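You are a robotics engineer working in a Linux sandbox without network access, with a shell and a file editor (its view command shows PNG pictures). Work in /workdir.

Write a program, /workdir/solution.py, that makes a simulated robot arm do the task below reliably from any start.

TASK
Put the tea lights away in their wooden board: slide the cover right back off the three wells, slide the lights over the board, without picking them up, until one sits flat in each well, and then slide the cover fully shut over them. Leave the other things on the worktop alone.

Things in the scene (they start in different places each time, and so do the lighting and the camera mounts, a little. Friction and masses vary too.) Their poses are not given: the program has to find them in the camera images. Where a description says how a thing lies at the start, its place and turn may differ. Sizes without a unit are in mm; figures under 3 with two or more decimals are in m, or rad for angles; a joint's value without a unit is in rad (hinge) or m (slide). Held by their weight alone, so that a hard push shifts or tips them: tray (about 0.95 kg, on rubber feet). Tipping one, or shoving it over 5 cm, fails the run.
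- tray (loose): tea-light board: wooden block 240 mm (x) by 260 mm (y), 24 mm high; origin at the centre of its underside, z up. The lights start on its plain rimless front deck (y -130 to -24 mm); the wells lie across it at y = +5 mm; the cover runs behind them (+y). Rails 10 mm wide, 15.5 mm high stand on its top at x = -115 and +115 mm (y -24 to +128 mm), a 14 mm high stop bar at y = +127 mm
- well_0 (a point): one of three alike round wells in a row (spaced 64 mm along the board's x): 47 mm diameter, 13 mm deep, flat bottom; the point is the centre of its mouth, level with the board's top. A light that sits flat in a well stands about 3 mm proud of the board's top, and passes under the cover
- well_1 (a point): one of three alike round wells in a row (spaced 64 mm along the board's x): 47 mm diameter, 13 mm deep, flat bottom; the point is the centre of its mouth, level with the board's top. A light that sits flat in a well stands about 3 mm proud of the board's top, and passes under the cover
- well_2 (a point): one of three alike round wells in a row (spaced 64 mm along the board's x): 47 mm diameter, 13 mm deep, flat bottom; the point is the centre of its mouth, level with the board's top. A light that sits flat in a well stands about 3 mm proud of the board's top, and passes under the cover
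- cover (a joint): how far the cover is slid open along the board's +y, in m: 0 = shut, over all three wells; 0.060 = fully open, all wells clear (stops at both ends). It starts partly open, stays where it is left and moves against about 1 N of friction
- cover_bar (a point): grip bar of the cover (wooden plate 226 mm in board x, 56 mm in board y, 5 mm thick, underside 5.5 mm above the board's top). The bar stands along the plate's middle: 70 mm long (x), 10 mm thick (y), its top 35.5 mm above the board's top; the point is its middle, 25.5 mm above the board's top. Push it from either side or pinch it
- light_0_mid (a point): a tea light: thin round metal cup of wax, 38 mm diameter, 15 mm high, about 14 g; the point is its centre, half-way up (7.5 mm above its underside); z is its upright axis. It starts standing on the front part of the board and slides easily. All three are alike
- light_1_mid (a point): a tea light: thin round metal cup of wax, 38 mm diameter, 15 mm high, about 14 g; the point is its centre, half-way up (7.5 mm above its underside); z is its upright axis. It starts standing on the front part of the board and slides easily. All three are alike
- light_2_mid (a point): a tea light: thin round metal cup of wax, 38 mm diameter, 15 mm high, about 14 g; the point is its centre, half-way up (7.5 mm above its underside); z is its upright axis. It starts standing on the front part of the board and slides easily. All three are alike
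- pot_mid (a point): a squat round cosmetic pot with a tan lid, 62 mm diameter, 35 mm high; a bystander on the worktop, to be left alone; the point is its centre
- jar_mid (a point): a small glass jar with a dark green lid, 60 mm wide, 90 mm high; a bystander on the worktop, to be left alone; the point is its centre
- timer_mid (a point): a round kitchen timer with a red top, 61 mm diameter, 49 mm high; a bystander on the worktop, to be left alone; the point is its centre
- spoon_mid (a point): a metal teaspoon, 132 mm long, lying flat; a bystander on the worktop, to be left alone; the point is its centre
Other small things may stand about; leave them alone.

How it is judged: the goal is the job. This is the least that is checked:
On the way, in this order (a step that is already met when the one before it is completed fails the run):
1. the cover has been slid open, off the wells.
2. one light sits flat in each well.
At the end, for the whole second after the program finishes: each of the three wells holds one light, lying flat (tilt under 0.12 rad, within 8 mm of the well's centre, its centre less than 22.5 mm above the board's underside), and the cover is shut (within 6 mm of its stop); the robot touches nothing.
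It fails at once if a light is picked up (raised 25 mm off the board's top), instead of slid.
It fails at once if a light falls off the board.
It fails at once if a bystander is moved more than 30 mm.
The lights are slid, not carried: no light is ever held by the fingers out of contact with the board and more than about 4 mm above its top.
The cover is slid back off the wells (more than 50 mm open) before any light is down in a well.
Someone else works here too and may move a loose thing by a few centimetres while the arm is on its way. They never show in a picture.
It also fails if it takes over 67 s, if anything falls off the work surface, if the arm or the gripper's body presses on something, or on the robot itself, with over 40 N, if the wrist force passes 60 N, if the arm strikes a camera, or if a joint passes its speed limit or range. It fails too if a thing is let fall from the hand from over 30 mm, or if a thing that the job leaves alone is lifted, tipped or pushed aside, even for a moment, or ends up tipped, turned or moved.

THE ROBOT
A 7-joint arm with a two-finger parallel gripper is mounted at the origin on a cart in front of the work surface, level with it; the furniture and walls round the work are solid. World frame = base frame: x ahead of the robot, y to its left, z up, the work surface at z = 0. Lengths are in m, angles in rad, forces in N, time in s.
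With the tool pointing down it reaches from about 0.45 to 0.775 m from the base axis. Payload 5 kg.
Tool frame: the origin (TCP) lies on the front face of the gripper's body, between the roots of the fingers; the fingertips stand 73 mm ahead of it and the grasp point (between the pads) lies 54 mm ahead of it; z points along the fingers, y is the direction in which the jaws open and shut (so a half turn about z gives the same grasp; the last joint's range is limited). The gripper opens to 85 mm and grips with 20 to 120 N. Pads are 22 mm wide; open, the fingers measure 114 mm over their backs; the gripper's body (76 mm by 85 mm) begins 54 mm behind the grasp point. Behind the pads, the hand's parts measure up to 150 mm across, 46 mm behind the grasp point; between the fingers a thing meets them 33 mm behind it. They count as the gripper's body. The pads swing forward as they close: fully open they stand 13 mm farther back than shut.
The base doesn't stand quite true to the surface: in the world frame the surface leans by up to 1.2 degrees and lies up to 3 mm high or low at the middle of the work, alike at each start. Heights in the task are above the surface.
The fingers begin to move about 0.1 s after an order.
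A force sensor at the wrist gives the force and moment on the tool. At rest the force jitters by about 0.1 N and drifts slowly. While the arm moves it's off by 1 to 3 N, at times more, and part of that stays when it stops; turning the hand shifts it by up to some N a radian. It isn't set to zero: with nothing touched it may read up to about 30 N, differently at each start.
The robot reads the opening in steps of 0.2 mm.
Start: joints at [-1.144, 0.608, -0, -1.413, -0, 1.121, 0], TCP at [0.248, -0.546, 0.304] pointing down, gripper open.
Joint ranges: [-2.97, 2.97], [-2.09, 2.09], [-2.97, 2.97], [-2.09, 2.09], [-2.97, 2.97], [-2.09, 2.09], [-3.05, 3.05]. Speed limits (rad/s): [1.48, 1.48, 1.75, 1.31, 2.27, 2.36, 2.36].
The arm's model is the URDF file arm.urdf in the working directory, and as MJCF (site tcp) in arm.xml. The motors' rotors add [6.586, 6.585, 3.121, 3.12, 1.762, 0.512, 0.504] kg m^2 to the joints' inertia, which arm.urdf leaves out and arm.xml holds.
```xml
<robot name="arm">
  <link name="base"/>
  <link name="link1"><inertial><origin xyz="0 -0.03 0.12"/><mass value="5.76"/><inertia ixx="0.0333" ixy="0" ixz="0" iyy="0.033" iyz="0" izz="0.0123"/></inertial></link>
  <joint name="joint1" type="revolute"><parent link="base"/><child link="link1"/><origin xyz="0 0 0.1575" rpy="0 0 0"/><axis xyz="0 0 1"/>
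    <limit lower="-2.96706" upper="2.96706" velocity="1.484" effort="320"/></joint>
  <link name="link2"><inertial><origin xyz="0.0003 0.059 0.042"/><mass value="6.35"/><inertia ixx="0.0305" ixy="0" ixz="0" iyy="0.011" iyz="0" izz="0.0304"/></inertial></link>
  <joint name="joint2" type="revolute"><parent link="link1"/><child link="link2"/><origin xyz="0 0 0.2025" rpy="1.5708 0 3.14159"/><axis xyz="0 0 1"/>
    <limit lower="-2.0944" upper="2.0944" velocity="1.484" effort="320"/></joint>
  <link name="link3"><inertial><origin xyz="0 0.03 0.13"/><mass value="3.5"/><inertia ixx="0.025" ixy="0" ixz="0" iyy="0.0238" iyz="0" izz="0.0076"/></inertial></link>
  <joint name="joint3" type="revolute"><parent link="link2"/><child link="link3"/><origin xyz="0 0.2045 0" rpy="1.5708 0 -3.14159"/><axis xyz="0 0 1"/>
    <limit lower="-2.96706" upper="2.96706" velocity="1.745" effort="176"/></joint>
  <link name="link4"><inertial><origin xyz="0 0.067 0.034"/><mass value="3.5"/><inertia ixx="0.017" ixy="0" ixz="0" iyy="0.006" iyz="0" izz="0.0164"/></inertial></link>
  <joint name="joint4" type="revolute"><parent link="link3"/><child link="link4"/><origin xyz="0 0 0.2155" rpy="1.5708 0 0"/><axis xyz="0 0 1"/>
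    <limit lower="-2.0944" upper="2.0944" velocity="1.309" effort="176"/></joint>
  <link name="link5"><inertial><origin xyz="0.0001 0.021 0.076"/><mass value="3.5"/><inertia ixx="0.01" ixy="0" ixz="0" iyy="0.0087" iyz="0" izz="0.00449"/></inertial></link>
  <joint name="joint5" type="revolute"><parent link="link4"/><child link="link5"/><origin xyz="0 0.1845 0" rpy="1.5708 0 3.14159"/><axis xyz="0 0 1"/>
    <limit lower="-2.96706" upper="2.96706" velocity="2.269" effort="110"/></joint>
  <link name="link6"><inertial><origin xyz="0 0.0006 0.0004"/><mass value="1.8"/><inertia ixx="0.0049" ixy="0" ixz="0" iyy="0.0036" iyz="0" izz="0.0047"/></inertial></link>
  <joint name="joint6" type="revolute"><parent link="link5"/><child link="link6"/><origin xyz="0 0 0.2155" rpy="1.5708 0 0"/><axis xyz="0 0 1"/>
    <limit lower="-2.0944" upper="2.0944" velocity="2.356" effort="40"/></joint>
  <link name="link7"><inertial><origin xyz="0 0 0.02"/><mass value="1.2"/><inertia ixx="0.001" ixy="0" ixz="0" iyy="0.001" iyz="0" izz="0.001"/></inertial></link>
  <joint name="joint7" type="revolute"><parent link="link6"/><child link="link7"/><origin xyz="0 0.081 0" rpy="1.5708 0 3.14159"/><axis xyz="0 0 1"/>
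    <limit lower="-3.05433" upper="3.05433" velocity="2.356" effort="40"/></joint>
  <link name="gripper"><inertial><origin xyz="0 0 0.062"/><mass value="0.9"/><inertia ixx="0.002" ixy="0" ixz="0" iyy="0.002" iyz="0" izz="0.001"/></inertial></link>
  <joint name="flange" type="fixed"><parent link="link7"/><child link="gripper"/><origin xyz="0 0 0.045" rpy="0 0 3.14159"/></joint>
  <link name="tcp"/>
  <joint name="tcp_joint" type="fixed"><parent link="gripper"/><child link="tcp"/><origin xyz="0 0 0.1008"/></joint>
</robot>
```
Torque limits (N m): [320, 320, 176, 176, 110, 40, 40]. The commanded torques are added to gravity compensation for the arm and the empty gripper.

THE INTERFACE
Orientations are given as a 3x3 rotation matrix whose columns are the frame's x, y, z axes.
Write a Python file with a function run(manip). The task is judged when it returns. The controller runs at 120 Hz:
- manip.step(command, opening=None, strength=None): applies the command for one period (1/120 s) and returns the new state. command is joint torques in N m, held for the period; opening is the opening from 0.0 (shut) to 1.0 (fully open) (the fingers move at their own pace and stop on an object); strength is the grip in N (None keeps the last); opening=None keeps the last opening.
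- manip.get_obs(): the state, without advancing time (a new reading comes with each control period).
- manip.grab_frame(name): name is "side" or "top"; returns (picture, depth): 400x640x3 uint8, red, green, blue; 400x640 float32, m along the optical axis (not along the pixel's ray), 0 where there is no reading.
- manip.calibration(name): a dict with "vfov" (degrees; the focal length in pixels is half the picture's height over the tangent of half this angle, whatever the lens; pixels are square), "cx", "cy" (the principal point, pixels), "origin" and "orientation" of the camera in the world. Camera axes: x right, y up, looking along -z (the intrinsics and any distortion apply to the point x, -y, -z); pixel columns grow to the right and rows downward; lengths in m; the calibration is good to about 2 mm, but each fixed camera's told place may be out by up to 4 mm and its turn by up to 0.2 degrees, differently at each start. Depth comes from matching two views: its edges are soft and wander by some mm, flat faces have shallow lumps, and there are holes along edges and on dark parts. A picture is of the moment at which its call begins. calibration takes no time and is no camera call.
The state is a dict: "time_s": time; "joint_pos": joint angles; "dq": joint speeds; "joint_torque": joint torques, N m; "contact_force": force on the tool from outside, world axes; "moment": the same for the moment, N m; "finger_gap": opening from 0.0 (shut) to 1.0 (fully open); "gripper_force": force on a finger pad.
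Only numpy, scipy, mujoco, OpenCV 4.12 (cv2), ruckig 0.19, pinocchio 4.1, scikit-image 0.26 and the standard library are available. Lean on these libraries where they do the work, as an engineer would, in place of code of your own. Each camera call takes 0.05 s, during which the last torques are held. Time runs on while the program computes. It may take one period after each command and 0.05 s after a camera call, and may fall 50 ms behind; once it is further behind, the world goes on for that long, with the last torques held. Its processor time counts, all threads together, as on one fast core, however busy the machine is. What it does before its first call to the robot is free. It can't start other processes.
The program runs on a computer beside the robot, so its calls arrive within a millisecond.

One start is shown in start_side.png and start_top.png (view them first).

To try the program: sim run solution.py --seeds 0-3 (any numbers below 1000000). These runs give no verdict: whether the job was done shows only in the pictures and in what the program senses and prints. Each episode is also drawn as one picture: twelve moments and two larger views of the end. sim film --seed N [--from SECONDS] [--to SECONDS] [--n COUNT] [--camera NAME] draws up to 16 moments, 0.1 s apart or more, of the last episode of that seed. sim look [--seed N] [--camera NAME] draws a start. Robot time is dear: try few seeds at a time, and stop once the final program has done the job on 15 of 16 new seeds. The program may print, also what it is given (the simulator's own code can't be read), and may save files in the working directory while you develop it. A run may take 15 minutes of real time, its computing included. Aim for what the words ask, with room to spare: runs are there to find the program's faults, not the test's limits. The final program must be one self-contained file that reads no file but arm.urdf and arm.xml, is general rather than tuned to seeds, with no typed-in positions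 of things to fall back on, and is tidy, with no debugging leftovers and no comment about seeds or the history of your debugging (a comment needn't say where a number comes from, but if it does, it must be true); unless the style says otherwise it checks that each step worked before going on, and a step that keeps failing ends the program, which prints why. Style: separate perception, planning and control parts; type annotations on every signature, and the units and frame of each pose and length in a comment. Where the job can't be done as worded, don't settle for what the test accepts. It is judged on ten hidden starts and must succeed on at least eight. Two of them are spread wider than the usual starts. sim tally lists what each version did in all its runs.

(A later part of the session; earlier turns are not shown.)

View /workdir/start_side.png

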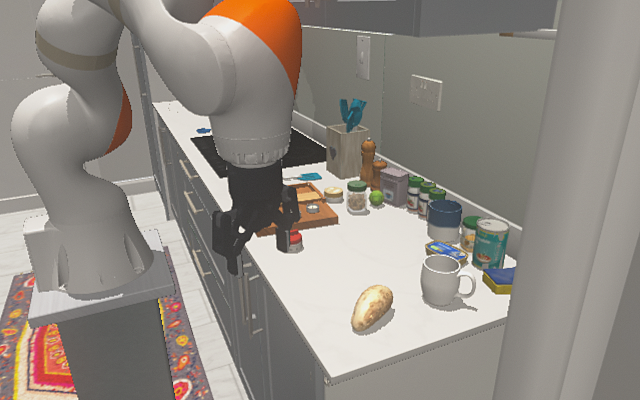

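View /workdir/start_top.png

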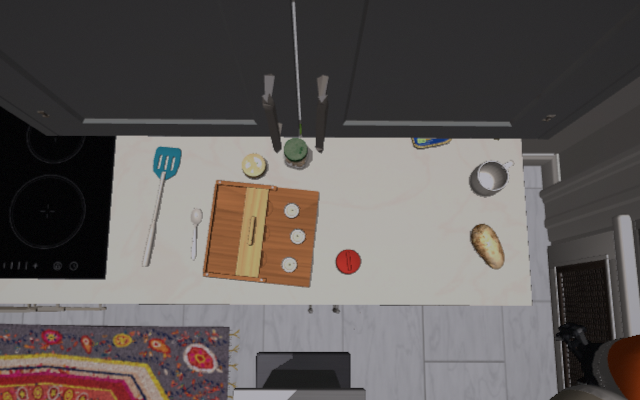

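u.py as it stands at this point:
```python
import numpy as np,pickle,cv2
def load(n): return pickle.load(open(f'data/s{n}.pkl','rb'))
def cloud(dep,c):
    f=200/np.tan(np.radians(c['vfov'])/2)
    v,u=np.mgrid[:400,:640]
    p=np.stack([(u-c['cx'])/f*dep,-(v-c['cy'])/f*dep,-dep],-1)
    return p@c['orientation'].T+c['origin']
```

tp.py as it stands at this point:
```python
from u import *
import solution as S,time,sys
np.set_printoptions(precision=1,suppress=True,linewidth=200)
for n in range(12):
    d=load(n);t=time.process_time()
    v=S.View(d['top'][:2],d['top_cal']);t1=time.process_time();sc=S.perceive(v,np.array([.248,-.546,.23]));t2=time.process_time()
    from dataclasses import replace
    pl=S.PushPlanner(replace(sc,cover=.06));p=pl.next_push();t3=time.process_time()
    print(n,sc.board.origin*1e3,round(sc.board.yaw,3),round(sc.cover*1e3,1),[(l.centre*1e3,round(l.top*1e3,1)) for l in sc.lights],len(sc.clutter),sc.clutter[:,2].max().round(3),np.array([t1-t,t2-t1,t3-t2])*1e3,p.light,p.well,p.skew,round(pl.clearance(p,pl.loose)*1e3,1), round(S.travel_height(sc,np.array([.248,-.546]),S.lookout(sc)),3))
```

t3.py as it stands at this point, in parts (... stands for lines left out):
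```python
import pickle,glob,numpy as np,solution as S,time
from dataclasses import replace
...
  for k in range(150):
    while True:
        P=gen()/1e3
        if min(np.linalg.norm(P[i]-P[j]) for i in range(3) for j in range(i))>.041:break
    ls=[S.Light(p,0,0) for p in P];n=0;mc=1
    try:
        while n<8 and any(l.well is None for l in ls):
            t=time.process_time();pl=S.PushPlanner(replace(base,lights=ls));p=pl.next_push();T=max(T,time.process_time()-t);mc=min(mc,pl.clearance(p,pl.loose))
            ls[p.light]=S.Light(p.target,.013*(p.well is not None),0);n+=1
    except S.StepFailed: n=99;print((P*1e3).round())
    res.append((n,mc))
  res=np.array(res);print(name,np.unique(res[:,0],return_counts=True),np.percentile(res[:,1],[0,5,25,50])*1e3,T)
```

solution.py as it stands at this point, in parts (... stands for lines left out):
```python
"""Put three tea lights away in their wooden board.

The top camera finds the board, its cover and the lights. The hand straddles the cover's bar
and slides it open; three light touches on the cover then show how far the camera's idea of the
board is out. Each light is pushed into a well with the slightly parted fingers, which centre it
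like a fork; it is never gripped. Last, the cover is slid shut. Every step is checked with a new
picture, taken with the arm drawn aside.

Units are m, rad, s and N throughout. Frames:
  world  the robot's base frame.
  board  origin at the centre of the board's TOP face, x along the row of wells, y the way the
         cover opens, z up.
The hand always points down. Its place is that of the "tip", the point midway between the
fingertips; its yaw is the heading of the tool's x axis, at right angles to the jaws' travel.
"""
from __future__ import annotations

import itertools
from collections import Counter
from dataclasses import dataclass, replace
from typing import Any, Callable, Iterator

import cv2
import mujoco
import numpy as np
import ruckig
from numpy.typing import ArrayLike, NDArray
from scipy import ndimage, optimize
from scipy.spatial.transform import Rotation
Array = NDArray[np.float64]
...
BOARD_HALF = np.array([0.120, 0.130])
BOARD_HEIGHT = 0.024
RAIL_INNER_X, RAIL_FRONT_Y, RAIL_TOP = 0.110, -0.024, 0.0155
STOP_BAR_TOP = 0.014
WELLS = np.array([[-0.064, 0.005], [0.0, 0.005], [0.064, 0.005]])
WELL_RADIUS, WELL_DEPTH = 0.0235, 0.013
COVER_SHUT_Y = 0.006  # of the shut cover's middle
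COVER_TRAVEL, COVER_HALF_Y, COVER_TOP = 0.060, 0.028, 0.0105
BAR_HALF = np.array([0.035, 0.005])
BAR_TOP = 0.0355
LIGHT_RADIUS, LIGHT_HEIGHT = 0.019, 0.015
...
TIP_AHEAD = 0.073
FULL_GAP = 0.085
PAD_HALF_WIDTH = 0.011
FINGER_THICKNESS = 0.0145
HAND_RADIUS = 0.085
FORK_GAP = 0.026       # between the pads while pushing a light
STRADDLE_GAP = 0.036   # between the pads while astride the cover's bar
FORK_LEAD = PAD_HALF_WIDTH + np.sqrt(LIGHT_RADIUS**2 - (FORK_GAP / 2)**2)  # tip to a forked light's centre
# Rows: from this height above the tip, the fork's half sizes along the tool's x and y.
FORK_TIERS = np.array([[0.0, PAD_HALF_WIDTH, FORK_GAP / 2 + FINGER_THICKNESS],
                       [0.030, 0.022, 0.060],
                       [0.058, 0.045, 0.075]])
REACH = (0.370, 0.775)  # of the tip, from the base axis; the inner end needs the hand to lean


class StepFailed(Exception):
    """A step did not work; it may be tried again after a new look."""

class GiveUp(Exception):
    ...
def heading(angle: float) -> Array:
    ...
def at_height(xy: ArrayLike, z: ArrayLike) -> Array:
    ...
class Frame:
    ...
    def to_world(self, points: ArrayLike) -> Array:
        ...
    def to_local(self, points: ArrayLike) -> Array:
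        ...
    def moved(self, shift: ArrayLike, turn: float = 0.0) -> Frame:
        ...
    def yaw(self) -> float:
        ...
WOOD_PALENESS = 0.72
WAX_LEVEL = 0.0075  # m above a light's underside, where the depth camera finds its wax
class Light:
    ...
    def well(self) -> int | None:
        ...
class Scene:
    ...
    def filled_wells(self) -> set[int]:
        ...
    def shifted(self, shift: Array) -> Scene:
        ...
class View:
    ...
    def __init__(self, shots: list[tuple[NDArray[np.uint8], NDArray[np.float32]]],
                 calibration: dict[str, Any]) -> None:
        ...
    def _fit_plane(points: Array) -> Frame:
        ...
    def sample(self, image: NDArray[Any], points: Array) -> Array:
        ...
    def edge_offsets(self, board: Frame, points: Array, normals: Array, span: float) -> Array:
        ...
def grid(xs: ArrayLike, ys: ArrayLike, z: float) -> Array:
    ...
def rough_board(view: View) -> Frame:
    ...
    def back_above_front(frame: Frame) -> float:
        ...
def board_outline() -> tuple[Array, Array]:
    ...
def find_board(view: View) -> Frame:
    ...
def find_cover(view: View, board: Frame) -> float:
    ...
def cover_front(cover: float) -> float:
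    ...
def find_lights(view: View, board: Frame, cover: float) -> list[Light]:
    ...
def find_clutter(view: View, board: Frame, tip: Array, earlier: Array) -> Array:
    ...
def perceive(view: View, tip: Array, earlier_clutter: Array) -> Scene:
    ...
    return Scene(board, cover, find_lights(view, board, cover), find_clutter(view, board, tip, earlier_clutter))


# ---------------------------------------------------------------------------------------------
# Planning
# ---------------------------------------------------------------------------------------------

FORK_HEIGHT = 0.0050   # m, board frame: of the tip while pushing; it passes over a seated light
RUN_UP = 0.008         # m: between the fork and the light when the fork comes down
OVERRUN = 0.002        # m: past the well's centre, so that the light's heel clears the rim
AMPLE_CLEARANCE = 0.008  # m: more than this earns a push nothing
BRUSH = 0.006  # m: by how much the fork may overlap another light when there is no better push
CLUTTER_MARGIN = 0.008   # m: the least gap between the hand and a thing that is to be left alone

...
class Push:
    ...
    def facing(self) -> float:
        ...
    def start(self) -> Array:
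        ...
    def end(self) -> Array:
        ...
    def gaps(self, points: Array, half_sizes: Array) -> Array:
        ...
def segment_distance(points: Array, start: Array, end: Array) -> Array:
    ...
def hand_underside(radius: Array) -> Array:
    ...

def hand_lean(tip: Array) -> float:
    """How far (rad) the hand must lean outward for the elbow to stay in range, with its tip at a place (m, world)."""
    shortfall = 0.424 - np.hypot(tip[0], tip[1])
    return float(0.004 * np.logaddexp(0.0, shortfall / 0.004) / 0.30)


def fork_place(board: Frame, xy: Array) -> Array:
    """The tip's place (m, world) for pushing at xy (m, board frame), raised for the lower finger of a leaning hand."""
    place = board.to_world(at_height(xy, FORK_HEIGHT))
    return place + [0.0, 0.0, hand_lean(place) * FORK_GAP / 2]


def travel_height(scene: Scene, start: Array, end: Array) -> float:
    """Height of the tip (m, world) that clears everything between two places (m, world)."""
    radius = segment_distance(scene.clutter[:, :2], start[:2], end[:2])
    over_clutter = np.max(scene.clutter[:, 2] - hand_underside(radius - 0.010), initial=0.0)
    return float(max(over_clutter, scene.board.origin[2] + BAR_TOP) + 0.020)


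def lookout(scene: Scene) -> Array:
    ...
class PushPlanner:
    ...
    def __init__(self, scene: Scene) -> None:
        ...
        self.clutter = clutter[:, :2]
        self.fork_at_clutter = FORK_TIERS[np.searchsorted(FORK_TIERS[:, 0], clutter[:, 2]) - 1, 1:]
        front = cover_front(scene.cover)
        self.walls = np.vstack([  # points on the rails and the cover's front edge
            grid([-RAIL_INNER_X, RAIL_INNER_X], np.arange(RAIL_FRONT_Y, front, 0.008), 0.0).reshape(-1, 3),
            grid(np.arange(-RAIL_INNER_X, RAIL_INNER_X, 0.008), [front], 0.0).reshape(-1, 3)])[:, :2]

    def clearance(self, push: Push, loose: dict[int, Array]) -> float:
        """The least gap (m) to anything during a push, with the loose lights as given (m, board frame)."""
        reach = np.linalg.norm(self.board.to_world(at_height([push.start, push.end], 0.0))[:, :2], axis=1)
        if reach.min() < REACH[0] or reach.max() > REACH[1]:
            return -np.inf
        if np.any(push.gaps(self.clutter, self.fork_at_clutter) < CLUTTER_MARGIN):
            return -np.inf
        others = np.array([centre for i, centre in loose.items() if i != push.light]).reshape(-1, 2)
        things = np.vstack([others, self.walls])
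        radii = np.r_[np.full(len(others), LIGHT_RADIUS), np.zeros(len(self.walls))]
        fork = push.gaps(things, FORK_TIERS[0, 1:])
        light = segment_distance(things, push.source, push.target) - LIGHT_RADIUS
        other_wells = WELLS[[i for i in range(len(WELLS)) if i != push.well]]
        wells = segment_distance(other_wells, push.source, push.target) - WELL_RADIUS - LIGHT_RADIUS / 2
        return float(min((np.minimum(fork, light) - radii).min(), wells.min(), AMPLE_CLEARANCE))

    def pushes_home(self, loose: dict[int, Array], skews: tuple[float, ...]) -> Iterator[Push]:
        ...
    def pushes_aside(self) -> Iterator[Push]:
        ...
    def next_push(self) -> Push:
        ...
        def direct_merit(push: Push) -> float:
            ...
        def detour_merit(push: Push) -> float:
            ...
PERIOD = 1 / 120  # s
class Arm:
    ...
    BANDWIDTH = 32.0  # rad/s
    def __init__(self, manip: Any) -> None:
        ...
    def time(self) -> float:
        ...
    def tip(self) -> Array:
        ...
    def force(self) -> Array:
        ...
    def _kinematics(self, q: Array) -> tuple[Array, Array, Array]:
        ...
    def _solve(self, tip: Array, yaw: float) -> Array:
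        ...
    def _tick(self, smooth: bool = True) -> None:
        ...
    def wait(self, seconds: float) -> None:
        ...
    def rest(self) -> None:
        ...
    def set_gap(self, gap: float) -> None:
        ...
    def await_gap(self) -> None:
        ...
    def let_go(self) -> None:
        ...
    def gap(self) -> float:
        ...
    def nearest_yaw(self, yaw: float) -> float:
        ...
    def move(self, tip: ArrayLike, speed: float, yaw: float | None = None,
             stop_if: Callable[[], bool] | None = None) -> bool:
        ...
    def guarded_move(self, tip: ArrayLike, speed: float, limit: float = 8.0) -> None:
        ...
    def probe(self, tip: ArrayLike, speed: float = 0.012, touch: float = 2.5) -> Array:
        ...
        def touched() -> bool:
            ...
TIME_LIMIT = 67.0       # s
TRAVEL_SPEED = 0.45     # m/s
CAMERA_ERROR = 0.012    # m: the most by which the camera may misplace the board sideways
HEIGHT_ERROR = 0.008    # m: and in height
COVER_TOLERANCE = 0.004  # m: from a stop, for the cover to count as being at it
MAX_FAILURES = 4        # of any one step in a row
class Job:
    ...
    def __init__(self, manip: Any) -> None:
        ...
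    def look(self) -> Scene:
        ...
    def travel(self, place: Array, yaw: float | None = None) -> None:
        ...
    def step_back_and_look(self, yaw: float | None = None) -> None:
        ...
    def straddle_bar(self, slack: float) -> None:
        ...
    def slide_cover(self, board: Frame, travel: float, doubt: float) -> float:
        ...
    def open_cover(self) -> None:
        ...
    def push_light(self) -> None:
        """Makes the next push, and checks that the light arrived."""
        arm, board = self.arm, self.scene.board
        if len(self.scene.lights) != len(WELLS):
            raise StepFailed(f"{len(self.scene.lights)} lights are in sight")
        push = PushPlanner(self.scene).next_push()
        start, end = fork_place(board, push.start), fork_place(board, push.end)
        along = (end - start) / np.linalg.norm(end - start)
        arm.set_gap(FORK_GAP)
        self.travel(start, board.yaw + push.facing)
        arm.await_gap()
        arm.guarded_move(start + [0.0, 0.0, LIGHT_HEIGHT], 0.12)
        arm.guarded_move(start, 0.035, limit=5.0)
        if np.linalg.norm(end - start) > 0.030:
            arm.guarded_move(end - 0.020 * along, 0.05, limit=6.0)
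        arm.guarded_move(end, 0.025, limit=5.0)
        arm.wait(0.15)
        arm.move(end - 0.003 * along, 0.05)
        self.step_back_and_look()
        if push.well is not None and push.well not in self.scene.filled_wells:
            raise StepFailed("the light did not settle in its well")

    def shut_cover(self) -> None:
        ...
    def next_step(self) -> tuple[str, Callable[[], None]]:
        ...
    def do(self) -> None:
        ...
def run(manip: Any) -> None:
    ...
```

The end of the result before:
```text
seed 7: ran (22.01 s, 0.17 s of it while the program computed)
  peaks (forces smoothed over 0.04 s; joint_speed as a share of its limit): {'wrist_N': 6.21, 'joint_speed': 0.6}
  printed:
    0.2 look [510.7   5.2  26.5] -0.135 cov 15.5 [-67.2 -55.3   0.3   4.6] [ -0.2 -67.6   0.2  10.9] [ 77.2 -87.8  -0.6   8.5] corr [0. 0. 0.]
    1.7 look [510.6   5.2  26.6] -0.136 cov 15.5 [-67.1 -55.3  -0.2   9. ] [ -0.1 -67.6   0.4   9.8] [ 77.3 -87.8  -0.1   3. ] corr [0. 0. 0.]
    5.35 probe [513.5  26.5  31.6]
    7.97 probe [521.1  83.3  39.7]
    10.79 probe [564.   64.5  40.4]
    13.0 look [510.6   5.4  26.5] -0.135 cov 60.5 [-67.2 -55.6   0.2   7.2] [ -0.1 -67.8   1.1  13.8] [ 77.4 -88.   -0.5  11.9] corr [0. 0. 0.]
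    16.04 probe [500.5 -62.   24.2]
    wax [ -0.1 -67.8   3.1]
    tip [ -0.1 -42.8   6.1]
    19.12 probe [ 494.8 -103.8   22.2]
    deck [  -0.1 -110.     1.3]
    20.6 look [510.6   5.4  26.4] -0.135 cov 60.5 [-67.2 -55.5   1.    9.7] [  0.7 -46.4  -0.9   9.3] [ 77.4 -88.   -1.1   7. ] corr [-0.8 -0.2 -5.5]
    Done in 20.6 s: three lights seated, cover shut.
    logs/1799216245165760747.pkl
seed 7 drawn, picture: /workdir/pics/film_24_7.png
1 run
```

```bash
cd /workdir; python - <<'E'
s=open('solution.py').read()
def R(a,b):
    global s
    assert s.count(a)==1,a
    s=s.replace(a,b)
def B(a,b,new):
    global s
    i=s.index(a);j=s.index(b,i)
    s=s[:i]+new+s[j:]
R("like a fork; it is never gripped. Last, the cover is slid shut. Every step is checked with a new\npicture, taken with the arm drawn aside.",
  "like a fork; where there is no room for that, the shut fingertips hook inside its rim and draw it\nalong. A light is never gripped. Last, the cover is slid shut. Every step is checked with a new\npicture, taken with the arm drawn aside.")
R("import itertools\n","")
R("# Rows: from","HOOK_LAG = 0.0036  # of a light's centre behind the shut fingertips that draw it by its rim\n# Rows: from")
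B("FORK_HEIGHT = ","    def gaps(",'''FORK_HEIGHT = 0.006      # m, board frame: of the tip behind a light; it passes over a seated one
HOOK_HEIGHT = 0.010      # m, board frame: of the tip inside a light's rim, clear of the wax
RUN_UP = 0.008           # m: between the fork and the light when the fork comes down
OVERRUN = 0.002          # m: past the well's centre, so that the light's heel clears the rim
AMPLE_CLEARANCE = 0.008  # m: more than this earns a push nothing
BRUSH = 0.006            # m: how far a light may overlap something in its path, if no push is better
CLUTTER_MARGIN = 0.008   # m: the least gap between the hand and a thing that is to be left alone


@dataclass(frozen=True)
class Push:
    """A straight slide of one light into a well; m and rad, board frame."""
    light: int
    well: int
    source: Array         # the light's centre before
    target: Array         # and after
    skew: float = 0.0     # of the fork from the line of the push
    hooked: bool = False  # shut fingertips inside the light's rim, in place of the fork behind it

    @property
    def facing(self) -> float:
        line = self.target - self.source
        return float(np.arctan2(line[1], line[0]) + self.skew)

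    @property
    def gap(self) -> float:
        """Between the pads."""
        return 0.0 if self.hooked else FORK_GAP

    @property
    def start(self) -> Array:
        """Where the tip comes down."""
        return self.source - (0.0 if self.hooked else FORK_LEAD + RUN_UP) * heading(self.facing)

    @property
    def end(self) -> Array:
        """Where the tip stops."""
        return self.target + (HOOK_LAG if self.hooked else -FORK_LEAD) * heading(self.facing)

    def tip_place(self, board: Frame, xy: Array) -> Array:
        """The tip's place (m, world) over xy (m, board frame), raised for the lower finger of a leaning hand."""
        place = board.to_world(at_height(xy, HOOK_HEIGHT if self.hooked else FORK_HEIGHT))
        return place + [0.0, 0.0, hand_lean(place) * self.gap / 2]

''')
B("def fork_place(","def travel_height(","")
B("    def clearance(","# ----",'''    def clearance(self, push: Push) -> float:
        """The least gap (m) to anything on the board during a push; -inf if the push is not allowed."""
        reach = np.linalg.norm(self.board.to_world(at_height([push.start, push.end], 0.0))[:, :2], axis=1)
        if reach.min() < REACH[0] or reach.max() > REACH[1]:
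            return -np.inf
        if np.any(push.gaps(self.clutter, self.fork_at_clutter) < CLUTTER_MARGIN):
            return -np.inf
        others = np.array([centre for i, centre in self.loose.items() if i != push.light]).reshape(-1, 2)
        things = np.vstack([others, self.walls])
        radii = np.r_[np.full(len(others), LIGHT_RADIUS), np.zeros(len(self.walls))]
        gaps = segment_distance(things, push.source, push.target) - LIGHT_RADIUS
        if not push.hooked:
            gaps = np.minimum(gaps, push.gaps(things, FORK_TIERS[0, 1:]))
        other_wells = np.delete(WELLS, push.well, axis=0)
        wells = segment_distance(other_wells, push.source, push.target) - WELL_RADIUS - LIGHT_RADIUS / 2
        return float(min((gaps - radii).min(), wells.min(), AMPLE_CLEARANCE))

    def straight_pushes(self) -> Iterator[Push]:
        """A push for each loose light; lights are matched to free wells so that no paths cross."""
        indices = list(self.loose)
        cost = [[np.sum((self.loose[i] - WELLS[w])**2) for w in self.free_wells] for i in indices]
        for row, column in zip(*optimize.linear_sum_assignment(cost)):
            source, well = self.loose[indices[row]], self.free_wells[column]
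            line = WELLS[well] - source
            yield Push(indices[row], well, source, WELLS[well] + OVERRUN * line / np.linalg.norm(line))

    def next_push(self) -> Push:
        """The roomiest push with the fork or, if all of those are cramped, with the hook."""
        pushes = list(self.straight_pushes())
        forked = max((replace(push, skew=skew) for push in pushes for skew in (0.0, -0.15, 0.15, -0.3, 0.3)),
                     key=lambda push: self.clearance(push) - 0.01 * abs(push.skew))
        if self.clearance(forked) > 0:
            return forked
        hooked = max((replace(push, hooked=True) for push in pushes), key=self.clearance)
        if self.clearance(hooked) > -BRUSH:
            return hooked
        raise StepFailed("there is no room to push any light")


''')
R("fork_place(board, push.start), fork_place(board, push.end)","push.tip_place(board, push.start), push.tip_place(board, push.end)")
R("arm.set_gap(FORK_GAP)","arm.set_gap(push.gap)")
R("push.well is not None and push.well not","push.well not")
open('solution.py','w').write(s)
E
sed -i 's/p.well,p.skew,/p.well,p.skew,p.hooked,/; s/self.clearance(p,self.loose)/self.clearance(p)/' hook.txt; sed -i 's/pl.clearance(p,pl.loose)/pl.clearance(p)/' t3.py; python t3.py | tail -22
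(cat solution.py hook.txt inj.txt; echo "OPEN_SHIFT=None;SHORT={};LSHIFT={1:[.024,-.01]};BSHIFT={}") > devB.py
(cat solution.py hook.txt; echo "PushPlanner.next_push=lambda s: max((replace(p,hooked=True) for p in s.straight_pushes()),key=s.clearance)") > devC.py
sim run devB.py --seeds 10-10; sim run devC.py --seeds 11-11
```

```text
[1660, 1622, 1531, 1522, 1536, 1584, 1647]
[1499, 1551, 1553, 1549, 1565, 1593, 1549]
[1869, 1812, 1825, 1823, 1837, 1850, 1841]
[1814, 1852, 1897, 1903, 1967, 1878, 1942, 1986]
[1776, 1857, 1857, 1786, 1905, 1812]
[1663, 1692, 1616, 1600, 1589, 1585, 1555]
[1783, 1758, 1753, 1720, 1697, 1697, 1723, 1738]
[1744, 1665, 1729, 1686, 1651, 1693, 1700, 1646, 1696, 1688, 1666, 1672]
[1743, 1684, 1683, 1652]
169 [-2.878  0.006] [0.025 0.08 ] [2.508 0.222]
65 [9.168 0.006] [12.615  0.08 ] [14.594  0.188]
wide (array([3.]), array([150])) [0.155 1.938 6.215 7.513] 0.01954646599999954
[[ 94. -47.]
 [ 42. -61.]
 [-30. -86.]]
[[ 91. -44.]
 [ 39. -96.]
 [ 42. -49.]]
[[-10. -82.]
 [-66. -75.]
 [ 94. -50.]]
any (array([ 3., 99.]), array([147,   3])) [0.062 1.702 4.473 7.227] 0.02146019000000088
seed 10: ran (45.63 s, 0.31 s of it while the program computed)
  peaks (forces smoothed over 0.04 s; joint_speed as a share of its limit): {'wrist_N': 3.98, 'joint_speed': 0.67}
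  printed:
    0.2 look [509.7 -77.5  24.5] -0.177 cov 20.0 [-62.6 -65.7   0.4  15.2] [  7.4 -54.8   0.1   8.1] [ 82.7 -86.9  -1.8  13.4] corr [0. 0. 0.]
    1.6 look [509.7 -77.6  24.7] -0.178 cov 19.5 [-62.5 -66.    0.5  10.9] [  7.4 -54.7  -0.2  10.4] [ 82.9 -86.7   0.6  10.6] corr [0. 0. 0.]
    5.02 probe [514.2 -52.5  31.9]
    7.42 probe [523.2  -1.4  40. ]
    10.18 probe [565.9 -22.3  40.4]
    12.4 look [509.7 -77.3  24.6] -0.177 cov 60.5 [-62.5 -66.1   0.3  23.1] [  7.6 -54.7   0.6  12.3] [ 82.8 -86.8  -0.6   4.9] corr [0. 0. 0.]
       push [-38.5 -76.1] [-64.6   6.9] 0 0.0 False clr 8.0
    18.9 look [509.7 -77.4  24.7] -0.177 cov 60.5 [-90.6   2.8   0.1   7.4] [  7.6 -54.6   0.7  11.5] [ 82.7 -86.7  -0.8   6.9] corr [-0.5 -1.8 -3.4]
    18.9 s, pushing a light: the light did not settle in its well
    19.2 look [509.7 -77.3  24.6] -0.177 cov 60.5 [-90.6   2.8  -0.3   4.5] [  7.6 -54.7   1.   10.7] [ 82.8 -86.8   0.5   1.8] corr [-0.5 -1.8 -3.4]
       push [ 82.8 -86.8] [63.6  7. ] 2 0.0 False clr 8.0
    25.8 look [509.7 -77.4  24.7] -0.177 cov 60.5 [-90.5   2.7   1.5   6.8] [  7.5 -54.7   0.3   5.2] [62.3  5.9 13.2  3.2] corr [-0.5 -1.8 -3.4]
       push [  7.5 -54.7] [-0.3  7. ] 1 0.0 False clr 8.0
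    31.8 look [509.7 -77.3  24.7] -0.177 cov 60.5 [-90.6   2.8   0.1   4.9] [-0.5  7.8 13.   2.1] [62.3  5.8 13.1  1. ] corr [-0.5 -1.8 -3.4]
       push [-90.6   2.8] [-62.    5.2] 0 0.0 True clr 0.6
    37.5 look [509.7 -77.3  24.8] -0.177 cov 60.5 [-63.3   5.5  12.1  12. ] [-0.5  7.8 12.6  8. ] [62.3  5.8 14.1  6.2] corr [-0.5 -1.8 -3.4]
    42.29 probe [507.7 -86.4  39.9]
    44.2 look [509.6 -77.6  24.7] -0.177 cov 0.5 corr [-0.5 -1.8 -3.4]
    Done in 44.2 s: three lights seated, cover shut.
    logs/1799216397105975191.pkl
seed 10 drawn, picture: /workdir/pics/film_25_10.png
1 run
seed 11: ran (40.05 s, 0.2 s of it while the program computed)
  peaks (forces smoothed over 0.04 s; joint_speed as a share of its limit): {'wrist_N': 5.06, 'joint_speed': 0.66}
  printed:
    0.2 look [506.6  -0.8  23.5] -0.236 cov 12.5 [-78.2 -71.9   0.8  15.9] [  5.7 -96.3  -0.4  12.1] [ 63.2 -60.9   1.5  10. ] corr [0. 0. 0.]
    1.7 look [506.5  -0.8  23.5] -0.236 cov 12.5 [-78.2 -71.9   0.6  17.3] [  5.7 -96.3  -0.6  14.5] [ 63.2 -60.9   1.3   9.6] corr [0. 0. 0.]
    4.98 probe [510.8  17.2  31.6]
    7.96 probe [525.7  79.1  39.6]
    10.24 probe [572.6  54.5  40.1]
    12.4 look [506.6  -0.7  23.5] -0.236 cov 61.5 [-78.3 -71.7   0.6  11.4] [  5.6 -96.4  -1.3   2.9] [ 63.  -60.8   0.3   9.2] corr [0. 0. 0.]
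    19.1 look [506.6  -0.7  23.6] -0.237 cov 61.0 [-78.3 -71.8   0.6  14. ] [ 1.5  5.8 13.6 11. ] [ 63.1 -60.9   1.    2.7] corr [ 6.   1.7 -2.3]
    25.5 look [506.6  -0.7  23.4] -0.236 cov 61.0 [-62.7   4.   13.   23.6] [ 1.5  5.8 13.5  5.6] [ 63.  -60.9   0.5   8.1] corr [ 6.   1.7 -2.3]
    31.6 look [506.6  -0.7  23.6] -0.236 cov 61.0 [-62.7   4.   13.2  10.2] [ 1.5  5.8 13.6  1.7] [64.   5.  13.7 12.6] corr [ 6.   1.7 -2.3]
    36.61 probe [510.6  -6.1  39.8]
    38.6 look [506.6  -0.8  23.6] -0.236 cov 1.0 corr [ 6.   1.7 -2.3]
    Done in 38.6 s: three lights seated, cover shut.
    logs/1799216479133397858.pkl
seed 11 drawn, picture: /workdir/pics/film_26_11.png
1 run
```

```bash
cd /workdir; cat > t6.py <<'E'
from u import *
import solution as S
from dataclasses import replace
np.set_printoptions(precision=0,suppress=True,linewidth=200)
rng=np.random.default_rng(0)
for n in range(12):
    d=load(n);base=replace(S.perceive(S.View(d['top'][:2],d['top_cal']),np.array([.248,-.546,.23]),np.empty((0,3))),cover=.06)
    c=base.board.to_local(base.clutter);j=c[(c[:,2]>.05)&(abs(c[:,1])<.2)&(abs(c[:,0])<.25)];t=c[(c[:,1]<-.13)&(c[:,1]>-.26)&(abs(c[:,0])<.15)]
    bad=hook=0
    for k in range(40):
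        while True:
            P=np.c_[np.array([-64,0,64])+rng.uniform(-32,32,3),rng.uniform(-108,-42,3)]/1e3
            if min(np.linalg.norm(P[i]-P[j]) for i in range(3) for j in range(i))>.041:break
        ls=[S.Light(p,0,0) for p in P]
        try:
            for _ in range(3):
                p=S.PushPlanner(replace(base,lights=ls)).next_push();hook+=p.hooked;ls[p.light]=S.Light(p.target,.013,0)
        except S.StepFailed: bad+=1
    print(n,'jar',j.min(0)*1e3 if len(j) else 0,j.max(0)*1e3 if len(j) else 0,'timer',t.max(0)*1e3,'bad',bad,'hook',hook)
E
python t6.py
python - <<'E'
s=open('solution.py').read()
def R(a,b):
    global s
    assert s.count(a)==1,a
    s=s.replace(a,b)
R("""                       [0.030, 0.022, 0.060],
                       [0.058, 0.045, 0.075]])""","""                       [0.030, 0.022, 0.052],
                       [0.055, 0.045, 0.060],
                       [0.080, 0.045, 0.075]])""")
R("return self.target + (HOOK_LAG if self.hooked else -FORK_LEAD) * heading(self.facing)",
"""if self.hooked:
            return self.target + HOOK_LAG * heading(self.facing - self.skew)
        return self.target - FORK_LEAD * heading(self.facing)""")
R("(replace(push, hooked=True) for push in pushes), key=self.clearance)","(replace(push, hooked=True, skew=skew) for push in pushes for skew in (0.0, 1.2, -1.2)),\n                     key=self.clearance)")
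R("# of the fork from the line","# of the hand from the line")
open('solution.py','w').write(s)
E
python t6.py
```

```text
0 jar [177. -86.  50.] [236. -33.  71.] timer [ -11. -178.   25.] bad 3 hook 5
1 jar [201. -41.  55.] [205. -39.  57.] timer [  -1. -192.   28.] bad 0 hook 1
2 jar [184. -77.  50.] [242. -26.  71.] timer [  10. -196.   27.] bad 0 hook 8
3 jar [ 191. -100.   51.] [227. -68.  72.] timer [  -8. -196.   30.] bad 0 hook 10
4 jar [191. -87.  50.] [223. -36.  69.] timer [  -9. -196.   26.] bad 0 hook 5
5 jar [180. -82.  50.] [237. -28.  70.] timer [   3. -207.   25.] bad 0 hook 6
6 jar [ 178. -100.   51.] [227. -49.  69.] timer [ -10. -209.   27.] bad 0 hook 3
7 jar [178. -86.  51.] [236. -37.  71.] timer [  -7. -194.   27.] bad 0 hook 1
8 jar [178. -94.  51.] [231. -43.  70.] timer [ -21. -199.   27.] bad 2 hook 3
9 jar [186. -80.  51.] [231. -28.  70.] timer [   8. -187.   26.] bad 0 hook 5
10 jar [187. -98.  50.] [245. -46.  69.] timer [ -18. -203.   24.] bad 0 hook 5
11 jar [180. -91.  50.] [239. -37.  70.] timer [  -5. -201.   26.] bad 0 hook 3
0 jar [177. -86.  50.] [236. -33.  71.] timer [ -11. -178.   25.] bad 0 hook 5
1 jar [201. -41.  55.] [205. -39.  57.] timer [  -1. -192.   28.] bad 0 hook 1
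2 jar [184. -77.  50.] [242. -26.  71.] timer [  10. -196.   27.] bad 0 hook 8
3 jar [ 191. -100.   51.] [227. -68.  72.] timer [  -8. -196.   30.] bad 0 hook 10
4 jar [191. -87.  50.] [223. -36.  69.] timer [  -9. -196.   26.] bad 0 hook 5
5 jar [180. -82.  50.] [237. -28.  70.] timer [   3. -207.   25.] bad 0 hook 6
6 jar [ 178. -100.   51.] [227. -49.  69.] timer [ -10. -209.   27.] bad 0 hook 2
7 jar [178. -86.  51.] [236. -37.  71.] timer [  -7. -194.   27.] bad 0 hook 1
8 jar [178. -94.  51.] [231. -43.  70.] timer [ -21. -199.   27.] bad 0 hook 3
9 jar [186. -80.  51.] [231. -28.  70.] timer [   8. -187.   26.] bad 0 hook 5
10 jar [187. -98.  50.] [245. -46.  69.] timer [ -18. -203.   24.] bad 0 hook 5
11 jar [180. -91.  50.] [239. -37.  70.] timer [  -5. -201.   26.] bad 0 hook 3
```

```bash
cd /workdir; sed -n '1,62p;285,700p' solution.py; awk 'length>120{print FILENAME": "FNR}' solution.py
```

```text
"""Put three tea lights away in their wooden board.

The top camera finds the board, its cover and the lights. The hand straddles the cover's bar
and slides it open; three light touches on the cover then show how far the camera's idea of the
board is out. Each light is pushed into a well with the slightly parted fingers, which centre it
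like a fork; where there is no room for that, the shut fingertips hook inside its rim and draw it
along. A light is never gripped. Last, the cover is slid shut. Every step is checked with a new
picture, taken with the arm drawn aside.

Units are m, rad, s and N throughout. Frames:
  world  the robot's base frame.
  board  origin at the centre of the board's TOP face, x along the row of wells, y the way the
         cover opens, z up.
The hand always points down. Its place is that of the "tip", the point midway between the
fingertips; its yaw is the heading of the tool's x axis, at right angles to the jaws' travel.
"""
from __future__ import annotations

from collections import Counter
from dataclasses import dataclass, replace
from typing import Any, Callable, Iterator

import cv2
import mujoco
import numpy as np
import ruckig
from numpy.typing import ArrayLike, NDArray
from scipy import ndimage, optimize
from scipy.spatial.transform import Rotation

Array = NDArray[np.float64]

# The board and what is on it (m, board frame).
BOARD_HALF = np.array([0.120, 0.130])
BOARD_HEIGHT = 0.024
RAIL_INNER_X, RAIL_FRONT_Y, RAIL_TOP = 0.110, -0.024, 0.0155
STOP_BAR_TOP = 0.014
WELLS = np.array([[-0.064, 0.005], [0.0, 0.005], [0.064, 0.005]])
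WELL_RADIUS, WELL_DEPTH = 0.0235, 0.013
COVER_SHUT_Y = 0.006  # of the shut cover's middle
COVER_TRAVEL, COVER_HALF_Y, COVER_TOP = 0.060, 0.028, 0.0105
BAR_HALF = np.array([0.035, 0.005])
BAR_TOP = 0.0355
LIGHT_RADIUS, LIGHT_HEIGHT = 0.019, 0.015

# The hand (m, tool frame).
TIP_AHEAD = 0.073
FULL_GAP = 0.085
PAD_HALF_WIDTH = 0.011
FINGER_THICKNESS = 0.0145
HAND_RADIUS = 0.085
FORK_GAP = 0.026       # between the pads while pushing a light
STRADDLE_GAP = 0.036   # between the pads while astride the cover's bar
FORK_LEAD = PAD_HALF_WIDTH + np.sqrt(LIGHT_RADIUS**2 - (FORK_GAP / 2)**2)  # tip to a forked light's centre
HOOK_LAG = 0.0036  # of a light's centre behind the shut fingertips that draw it by its rim
# Rows: from this height above the tip, the fork's half sizes along the tool's x and y.
FORK_TIERS = np.array([[0.0, PAD_HALF_WIDTH, FORK_GAP / 2 + FINGER_THICKNESS],
                       [0.030, 0.022, 0.052],
                       [0.055, 0.045, 0.060],
                       [0.080, 0.045, 0.075]])
REACH = (0.370, 0.775)  # of the tip, from the base axis; the inner end needs the hand to lean

def find_lights(view: View, board: Frame, cover: float) -> list[Light]:
    """The pale discs on the board in front of the cover, which is open by cover (m)."""
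    cell = 0.002  # m
    plan = grid(np.arange(-0.118, 0.119, cell), np.arange(-0.128, cover_front(cover), cell), LIGHT_HEIGHT / 2)
    on_board = view.valid & (view.height < 0.08)
    pale = ((view.sample(view.paleness, board.to_world(plan)) > WOOD_PALENESS)
            & (view.sample(on_board.astype(np.float32), board.to_world(plan)) > 0))
    disc = cv2.getStructuringElement(cv2.MORPH_ELLIPSE, (19, 19)).astype(np.float32)
    filled = cv2.filter2D(pale.astype(np.float32), -1, disc / disc.sum(), borderType=cv2.BORDER_CONSTANT)

    local = board.to_local(view.points[on_board & (view.height > 0.004)])
    deck = local[(np.abs(local[:, 0]) < 0.11) & (local[:, 1] > -0.12) & (local[:, 1] < RAIL_FRONT_Y)]
    deck_level = np.median(deck[view.sample(view.paleness, board.to_world(deck)) < WOOD_PALENESS, 2])
    spokes = heading(np.linspace(0, 2 * np.pi, 48, endpoint=False)).T
    lights = []
    while filled.max() > 0.7:
        centre = plan[np.unravel_index(filled.argmax(), filled.shape)][:2]
        filled[np.linalg.norm(plan[..., :2] - centre, axis=-1) < 1.6 * LIGHT_RADIUS] = 0.0
        face = local[np.linalg.norm(local[:, :2] - centre, axis=1) < 0.013]
        if len(face) < 10:
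            continue
        drop = float(deck_level + WAX_LEVEL - np.median(face[:, 2]))
        slope = np.linalg.lstsq(at_height(face[:, :2], 1.0), face[:, 2], rcond=None)[0][:2]
        middle = LIGHT_HEIGHT / 2 - np.clip(drop, 0.0, WELL_DEPTH)
        for span in (0.007, 0.003):
            offsets = view.edge_offsets(board, at_height(centre + LIGHT_RADIUS * spokes, middle), -spokes, span)
            found = np.isfinite(offsets)
            if found.mean() > 0.5:
                centre = centre - np.linalg.lstsq(at_height(spokes[found], 1.0), offsets[found], rcond=None)[0][:2]
        lights.append(Light(centre, drop, float(np.arctan(np.linalg.norm(slope)))))
    return lights


def find_clutter(view: View, board: Frame, tip: Array, earlier: Array) -> Array:
    """Points (n, 3) on the other things that stand on the worktop; all in m, world.

    Leaves out the hand at tip, and keeps those earlier points that the arm may now be hiding.
    """
    overhead = cv2.dilate((view.valid & (view.height > 0.25)).astype(np.uint8), np.ones((11, 11), np.uint8))
    standing = (view.valid & (view.height > 0.014) & (overhead == 0)).astype(np.uint8)
    points = view.points[cv2.morphologyEx(standing, cv2.MORPH_OPEN, np.ones((3, 3), np.uint8)) > 0]
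    on_hand = (np.linalg.norm(points[:, :2] - tip[:2], axis=1) < HAND_RADIUS + 0.04) & (points[:, 2] > tip[2] - 0.02)
    hidden = view.sample(view.height, earlier) > earlier[:, 2] + 0.01
    points = np.vstack([points[~on_hand], earlier[hidden]])
    points = points[np.any(np.abs(board.to_local(points)[:, :2]) > BOARD_HALF + 0.010, axis=1)]
    return points[np.unique(np.round(points / 0.006), axis=0, return_index=True)[1]]


def perceive(view: View, tip: Array, earlier_clutter: Array) -> Scene:
    """Everything the job needs from one view; tip and earlier_clutter (m, world) as for find_clutter."""
    board = find_board(view)
    cover = find_cover(view, board)
    return Scene(board, cover, find_lights(view, board, cover), find_clutter(view, board, tip, earlier_clutter))


# ---------------------------------------------------------------------------------------------
# Planning
# ---------------------------------------------------------------------------------------------

FORK_HEIGHT = 0.006      # m, board frame: of the tip behind a light; it passes over a seated one
HOOK_HEIGHT = 0.010      # m, board frame: of the tip inside a light's rim, clear of the wax
RUN_UP = 0.008           # m: between the fork and the light when the fork comes down
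OVERRUN = 0.002          # m: past the well's centre, so that the light's heel clears the rim
AMPLE_CLEARANCE = 0.008  # m: more than this earns a push nothing
BRUSH = 0.006            # m: how far a light may overlap something in its path, if no push is better
CLUTTER_MARGIN = 0.008   # m: the least gap between the hand and a thing that is to be left alone


@dataclass(frozen=True)
class Push:
    """A straight slide of one light into a well; m and rad, board frame."""
    light: int
    well: int
    source: Array         # the light's centre before
    target: Array         # and after
    skew: float = 0.0     # of the hand from the line of the push
    hooked: bool = False  # shut fingertips inside the light's rim, in place of the fork behind it

    @property
    def facing(self) -> float:
        line = self.target - self.source
        return float(np.arctan2(line[1], line[0]) + self.skew)

    @property
    def gap(self) -> float:
        """Between the pads."""
        return 0.0 if self.hooked else FORK_GAP

    @property
    def start(self) -> Array:
        """Where the tip comes down."""
        return self.source - (0.0 if self.hooked else FORK_LEAD + RUN_UP) * heading(self.facing)

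    @property
    def end(self) -> Array:
        """Where the tip stops."""
        if self.hooked:
            return self.target + HOOK_LAG * heading(self.facing - self.skew)
        return self.target - FORK_LEAD * heading(self.facing)

    def tip_place(self, board: Frame, xy: Array) -> Array:
        """The tip's place (m, world) over xy (m, board frame), raised for the lower finger of a leaning hand."""
        place = board.to_world(at_height(xy, HOOK_HEIGHT if self.hooked else FORK_HEIGHT))
        return place + [0.0, 0.0, hand_lean(place) * self.gap / 2]

    def gaps(self, points: Array, half_sizes: Array) -> Array:
        """Least distances of plane points (n, 2) from a rectangle carried by the fork; negative inside it."""
        ahead = heading(self.facing)
        relative = (points - np.linspace(self.start, self.end, 12)[:, None]) @ np.array([ahead, [-ahead[1], ahead[0]]]).T
        outside = np.abs(relative) - half_sizes
        return (np.linalg.norm(np.maximum(outside, 0.0), axis=-1) + np.minimum(outside.max(axis=-1), 0.0)).min(axis=0)


def segment_distance(points: Array, start: Array, end: Array) -> Array:
    """Distances (m) of plane points from a line segment, all in one frame."""
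    line = end - start
    share = np.clip((points - start) @ line / max(line @ line, 1e-12), 0.0, 1.0)
    return np.linalg.norm(points - start - share[..., None] * line, axis=-1)


def hand_underside(radius: Array) -> Array:
    """Least height (m) of the part-closed hand above its tip, at a distance (m) from its axis."""
    return np.where(radius < HAND_RADIUS, 1.3 * np.maximum(radius - 0.030, 0.0), np.inf)


def hand_lean(tip: Array) -> float:
    """How far (rad) the hand must lean outward for the elbow to stay in range, with its tip at a place (m, world)."""
    shortfall = 0.424 - np.hypot(tip[0], tip[1])
    return float(0.004 * np.logaddexp(0.0, shortfall / 0.004) / 0.30)


def travel_height(scene: Scene, start: Array, end: Array) -> float:
    """Height of the tip (m, world) that clears everything between two places (m, world)."""
    radius = segment_distance(scene.clutter[:, :2], start[:2], end[:2])
    over_clutter = np.max(scene.clutter[:, 2] - hand_underside(radius - 0.010), initial=0.0)
    return float(max(over_clutter, scene.board.origin[2] + BAR_TOP) + 0.020)


def lookout(scene: Scene) -> Array:
    """A place for the tip (x, y; m, world) from which the arm does not hide the board."""
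    corners = scene.board.to_world(grid([-BOARD_HALF[0], BOARD_HALF[0]], [-BOARD_HALF[1], BOARD_HALF[1]], 0.0))
    return np.array([0.48, corners[..., 1].min() - 0.13])


class PushPlanner:
    """Chooses the next push so that neither the fork nor the light brushes anything."""

    def __init__(self, scene: Scene) -> None:
        self.board = scene.board
        self.loose = {i: light.centre for i, light in enumerate(scene.lights) if light.well is None}
        self.free_wells = sorted(set(range(len(WELLS))) - scene.filled_wells)
        clutter = scene.board.to_local(scene.clutter)
        clutter = clutter[np.all(np.abs(clutter[:, :2]) < BOARD_HALF + 0.11, axis=1) & (clutter[:, 2] > 0.0)]
        self.clutter = clutter[:, :2]
        self.fork_at_clutter = FORK_TIERS[np.searchsorted(FORK_TIERS[:, 0], clutter[:, 2]) - 1, 1:]
        front = cover_front(scene.cover)
        self.walls = np.vstack([  # points on the rails and the cover's front edge
            grid([-RAIL_INNER_X, RAIL_INNER_X], np.arange(RAIL_FRONT_Y, front, 0.008), 0.0).reshape(-1, 3),
            grid(np.arange(-RAIL_INNER_X, RAIL_INNER_X, 0.008), [front], 0.0).reshape(-1, 3)])[:, :2]

    def clearance(self, push: Push) -> float:
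        """The least gap (m) to anything on the board during a push; -inf if the push is not allowed."""
        reach = np.linalg.norm(self.board.to_world(at_height([push.start, push.end], 0.0))[:, :2], axis=1)
        if reach.min() < REACH[0] or reach.max() > REACH[1]:
            return -np.inf
        if np.any(push.gaps(self.clutter, self.fork_at_clutter) < CLUTTER_MARGIN):
            return -np.inf
        others = np.array([centre for i, centre in self.loose.items() if i != push.light]).reshape(-1, 2)
        things = np.vstack([others, self.walls])
        radii = np.r_[np.full(len(others), LIGHT_RADIUS), np.zeros(len(self.walls))]
        gaps = segment_distance(things, push.source, push.target) - LIGHT_RADIUS
        if not push.hooked:
            gaps = np.minimum(gaps, push.gaps(things, FORK_TIERS[0, 1:]))
        other_wells = np.delete(WELLS, push.well, axis=0)
        wells = segment_distance(other_wells, push.source, push.target) - WELL_RADIUS - LIGHT_RADIUS / 2
        return float(min((gaps - radii).min(), wells.min(), AMPLE_CLEARANCE))

    def straight_pushes(self) -> Iterator[Push]:
        """A push for each loose light; lights are matched to free wells so that no paths cross."""
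        indices = list(self.loose)
        cost = [[np.sum((self.loose[i] - WELLS[w])**2) for w in self.free_wells] for i in indices]
        for row, column in zip(*optimize.linear_sum_assignment(cost)):
            source, well = self.loose[indices[row]], self.free_wells[column]
            line = WELLS[well] - source
            yield Push(indices[row], well, source, WELLS[well] + OVERRUN * line / np.linalg.norm(line))

    def next_push(self) -> Push:
        """The roomiest push with the fork or, if all of those are cramped, with the hook."""
        pushes = list(self.straight_pushes())
        forked = max((replace(push, skew=skew) for push in pushes for skew in (0.0, -0.15, 0.15, -0.3, 0.3)),
                     key=lambda push: self.clearance(push) - 0.01 * abs(push.skew))
        if self.clearance(forked) > 0:
            return forked
        hooked = max((replace(push, hooked=True, skew=skew) for push in pushes for skew in (0.0, 1.2, -1.2)),
                     key=self.clearance)
        if self.clearance(hooked) > -BRUSH:
            return hooked
        raise StepFailed("there is no room to push any light")


# ---------------------------------------------------------------------------------------------
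# Control
# ---------------------------------------------------------------------------------------------

PERIOD = 1 / 120  # s


class Arm:
    """Straight-line moves of the downward hand, by computed torque."""

    BANDWIDTH = 32.0  # rad/s

    def __init__(self, manip: Any) -> None:
        self.model = mujoco.MjModel.from_xml_path("arm.xml")
        self.model.opt.gravity[:] = 0.0  # the robot compensates gravity itself
        self.data = mujoco.MjData(self.model)
        self.manip = manip
        self.state = manip.get_obs()
        self.q_goal = np.array(self.state["joint_pos"])
        self.dq_goal = np.zeros(7)
        self.error_sum = np.zeros(7)
        self.opening = float(self.state["finger_gap"])
        self.goal, axes, _ = self._kinematics(self.q_goal)      # m, world: where the tip is told to be
        self.yaw = float(np.arctan2(axes[1, 0], axes[0, 0]))    # rad, world
        self._tick(smooth=False)

    @property
    def time(self) -> float:
        return float(self.state["time_s"])

    @property
    def tip(self) -> Array:
        """Where the tip is (m, world)."""
        return self._kinematics(self.state["joint_pos"])[0]

    @property
    def force(self) -> Array:
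        """The wrist sensor's reading (N, world), offset and all."""
        return np.array(self.state["contact_force"])

    def _kinematics(self, q: Array) -> tuple[Array, Array, Array]:
        """The tip's place (m, world), the tool's axes and the tip's Jacobian at joint angles q."""
        self.data.qpos[:] = q
        mujoco.mj_kinematics(self.model, self.data)
        mujoco.mj_comPos(self.model, self.data)
        site = self.data.site("tcp")
        axes = site.xmat.reshape(3, 3).copy()
        tip = site.xpos + TIP_AHEAD * axes[:, 2]
        jacobian = np.zeros((6, 7))
        mujoco.mj_jac(self.model, self.data, jacobian[:3], jacobian[3:], tip, self.model.body("gripper").id)
        return tip, axes, jacobian

    def _solve(self, tip: Array, yaw: float) -> Array:
        """Joint angles near the present ones for a tip place (m, world) and yaw, with the elbow up."""
        wanted = np.array([[np.cos(yaw), np.sin(yaw), 0.0], [np.sin(yaw), -np.cos(yaw), 0.0], [0.0, 0.0, -1.0]])
        sideways = at_height(heading(np.arctan2(tip[1], tip[0]) + np.pi / 2), 0.0)
        wanted = Rotation.from_rotvec(hand_lean(tip) * sideways).as_matrix() @ wanted
        moving = [0, 1, 3, 4, 5, 6]
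        q = self.q_goal.copy()
        for _ in range(2):
            place, axes, jacobian = self._kinematics(q)
            error = np.r_[tip - place, np.cross(axes.T, wanted.T).sum(axis=0) / 2]
            q[moving] += np.linalg.solve(jacobian[:, moving], error)
        return np.clip(q, self.model.jnt_range[:, 0] + 0.02, self.model.jnt_range[:, 1] - 0.02)

    def _tick(self, smooth: bool = True) -> None:
        """One control period towards the goal; without smooth, the goal is taken to be at rest."""
        q_next = self._solve(self.goal, self.yaw)
        dq_next = (q_next - self.q_goal) / PERIOD if smooth else np.zeros(7)
        ddq = (dq_next - self.dq_goal) / PERIOD if smooth else np.zeros(7)
        error = (self.q_goal if smooth else q_next) - self.state["joint_pos"]
        speed_error = (dq_next + self.dq_goal) / 2 * smooth - self.state["dq"]
        self.error_sum = np.clip(self.error_sum + error * PERIOD, -5e-4, 5e-4)
        w = self.BANDWIDTH
        self.data.qpos[:], self.data.qvel[:] = self.state["joint_pos"], self.state["dq"]
        self.data.qacc[:] = ddq + w * w * (error + 6.0 * self.error_sum) + 1.6 * w * speed_error
        mujoco.mj_inverse(self.model, self.data)
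        limits = np.array([320, 320, 176, 176, 110, 40, 40]) * 0.5
        self.state = self.manip.step(np.clip(self.data.qfrc_inverse, -limits, limits), self.opening, 20.0)
        self.q_goal, self.dq_goal = q_next, dq_next

    def wait(self, seconds: float) -> None:
        for _ in range(round(seconds / PERIOD)):
            self._tick()

    def rest(self) -> None:
        """Settles and leaves the motors idle, so that the arm stays put while the program computes."""
        self.wait(0.15)
        self.state = self.manip.step(np.zeros(7))

    def set_gap(self, gap: float) -> None:
        """Orders a gap (m) between the pads; the fingers move while the arm goes on."""
        self.opening = gap / FULL_GAP

    def await_gap(self) -> None:
        for _ in range(round(1.0 / PERIOD)):
            if abs(self.gap - self.opening * FULL_GAP) < 0.0015:
                return
            self._tick()
        raise StepFailed("the fingers did not reach the ordered gap")

    def let_go(self) -> None:
        """Parts the fingers if something has stopped them from closing."""
        if self.gap > self.opening * FULL_GAP + 0.0015:
            self.set_gap(min(self.gap + 0.020, FULL_GAP))
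            self.wait(0.4)

    @property
    def gap(self) -> float:
        """The measured gap (m) between the pads."""
        return float(self.state["finger_gap"]) * FULL_GAP

    def nearest_yaw(self, yaw: float) -> float:
        """Of the yaws (rad, world) half a turn apart, the nearest that leaves the last joint in range."""
        turn = (yaw - self.yaw + np.pi / 2) % np.pi - np.pi / 2
        if abs(self.q_goal[6] - turn) > 2.2:
            turn -= np.copysign(np.pi, turn)
        return self.yaw + turn

    def move(self, tip: ArrayLike, speed: float, yaw: float | None = None,
             stop_if: Callable[[], bool] | None = None) -> bool:
        """Moves the tip straight to a place (m, world) at up to speed (m/s); True if stop_if cut it short."""
        start, start_yaw = self.goal, self.yaw
        line = np.asarray(tip) - start
        turn = 0.0 if yaw is None else yaw - start_yaw
        length = max(float(np.linalg.norm(line)), 1e-6)
        limits = np.minimum(np.array([speed, 1.5, 15.0]) / length, np.array([1.5, 6.0, 60.0]) / max(abs(turn), 1e-6))
        request, profile = ruckig.InputParameter(1), ruckig.Trajectory(1)
        request.target_position = [1.0]
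        request.max_velocity, request.max_acceleration, request.max_jerk = ([limit] for limit in limits)
        ruckig.Ruckig(1).calculate(request, profile)
        for moment in np.arange(PERIOD, profile.duration + PERIOD, PERIOD):
            share = profile.at_time(min(moment, profile.duration))[0][0]
            self.goal, self.yaw = start + share * line, start_yaw + share * turn
            self._tick()
            if stop_if is not None and stop_if():
                self.goal = self.tip
                self._tick(smooth=False)
                return True
        return False

    def guarded_move(self, tip: ArrayLike, speed: float, limit: float = 8.0) -> None:
        """Like move, but backs off and fails if the force on the hand changes by over limit (N)."""
        start, tare = self.goal, self.force
        if self.move(tip, speed, stop_if=lambda: bool(np.linalg.norm(self.force - tare) > limit)):
            back = start - self.goal
            self.move(self.goal + back * min(1.0, 0.004 / max(np.linalg.norm(back), 1e-6)), 0.05)
            raise StepFailed("the hand met something in its way")

    def probe(self, tip: ArrayLike, speed: float = 0.012, touch: float = 2.5) -> Array:
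        """Creeps towards a place (m, world) until resisted with touch (N); returns the tip's place then."""
        direction = (tip - self.goal) / np.linalg.norm(tip - self.goal)
        self.wait(0.1)
        readings: list[float] = []

        def touched() -> bool:
            readings.append(-self.force @ direction)
            return readings[-1] - np.median(readings[-60:]) > touch

        if not self.move(tip, speed, stop_if=touched):
            raise StepFailed("the hand found nothing where it expected to touch")
        return self.goal


# ---------------------------------------------------------------------------------------------
# The job
# ---------------------------------------------------------------------------------------------

TIME_LIMIT = 67.0       # s
TRAVEL_SPEED = 0.45     # m/s
CAMERA_ERROR = 0.012    # m: the most by which the camera may misplace the board sideways
HEIGHT_ERROR = 0.008    # m: and in height
COVER_TOLERANCE = 0.004  # m: from a stop, for the cover to count as being at it
MAX_FAILURES = 4        # of any one step in a row


class Job:
    """Looks, does the next thing that needs doing, and looks again."""

    def __init__(self, manip: Any) -> None:
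        self.arm = Arm(manip)
        self.manip = manip
        self.correction = np.zeros(3)  # m, world: from where the camera sees things to where they are
        self.corrected = False
        self.finished = False
        self.seen_clutter = np.empty((0, 3))  # m, world, uncorrected
        self.scene = self.look()

    def look(self) -> Scene:
        """The scene as it is now, corrected by what touch has shown."""
        for _ in range(MAX_FAILURES):
            self.arm.rest()
            shots = [self.manip.grab_frame("top") for _ in range(2)]
            try:
                scene = perceive(View(shots, self.manip.calibration("top")), self.arm.goal, self.seen_clutter)
            except StepFailed as failure:
                print(f"{self.arm.time:.1f} s, looking: {failure}")
                continue
            self.seen_clutter = scene.clutter
            return scene.shifted(self.correction)
        raise GiveUp("looking keeps failing")

    def travel(self, place: Array, yaw: float | None = None) -> None:
        """Rises clear of everything and crosses to above a place (m, world), turning to yaw (rad, world)."""
        height = travel_height(self.scene, self.arm.goal, place)
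        if self.arm.goal[2] < height - 0.002:
            self.arm.move(at_height(self.arm.goal[:2], height), 0.25)
        self.arm.move(at_height(place[:2], height), TRAVEL_SPEED, None if yaw is None else self.arm.nearest_yaw(yaw))

    def step_back_and_look(self, yaw: float | None = None) -> None:
        self.travel(lookout(self.scene), yaw)
        self.scene = self.look()

    def straddle_bar(self, slack: float) -> None:
        """Lowers the fingers either side of the cover's bar, to slack (m) above the cover."""
        board, bar_y = self.scene.board, COVER_SHUT_Y + self.scene.cover
solution.py: 393
```

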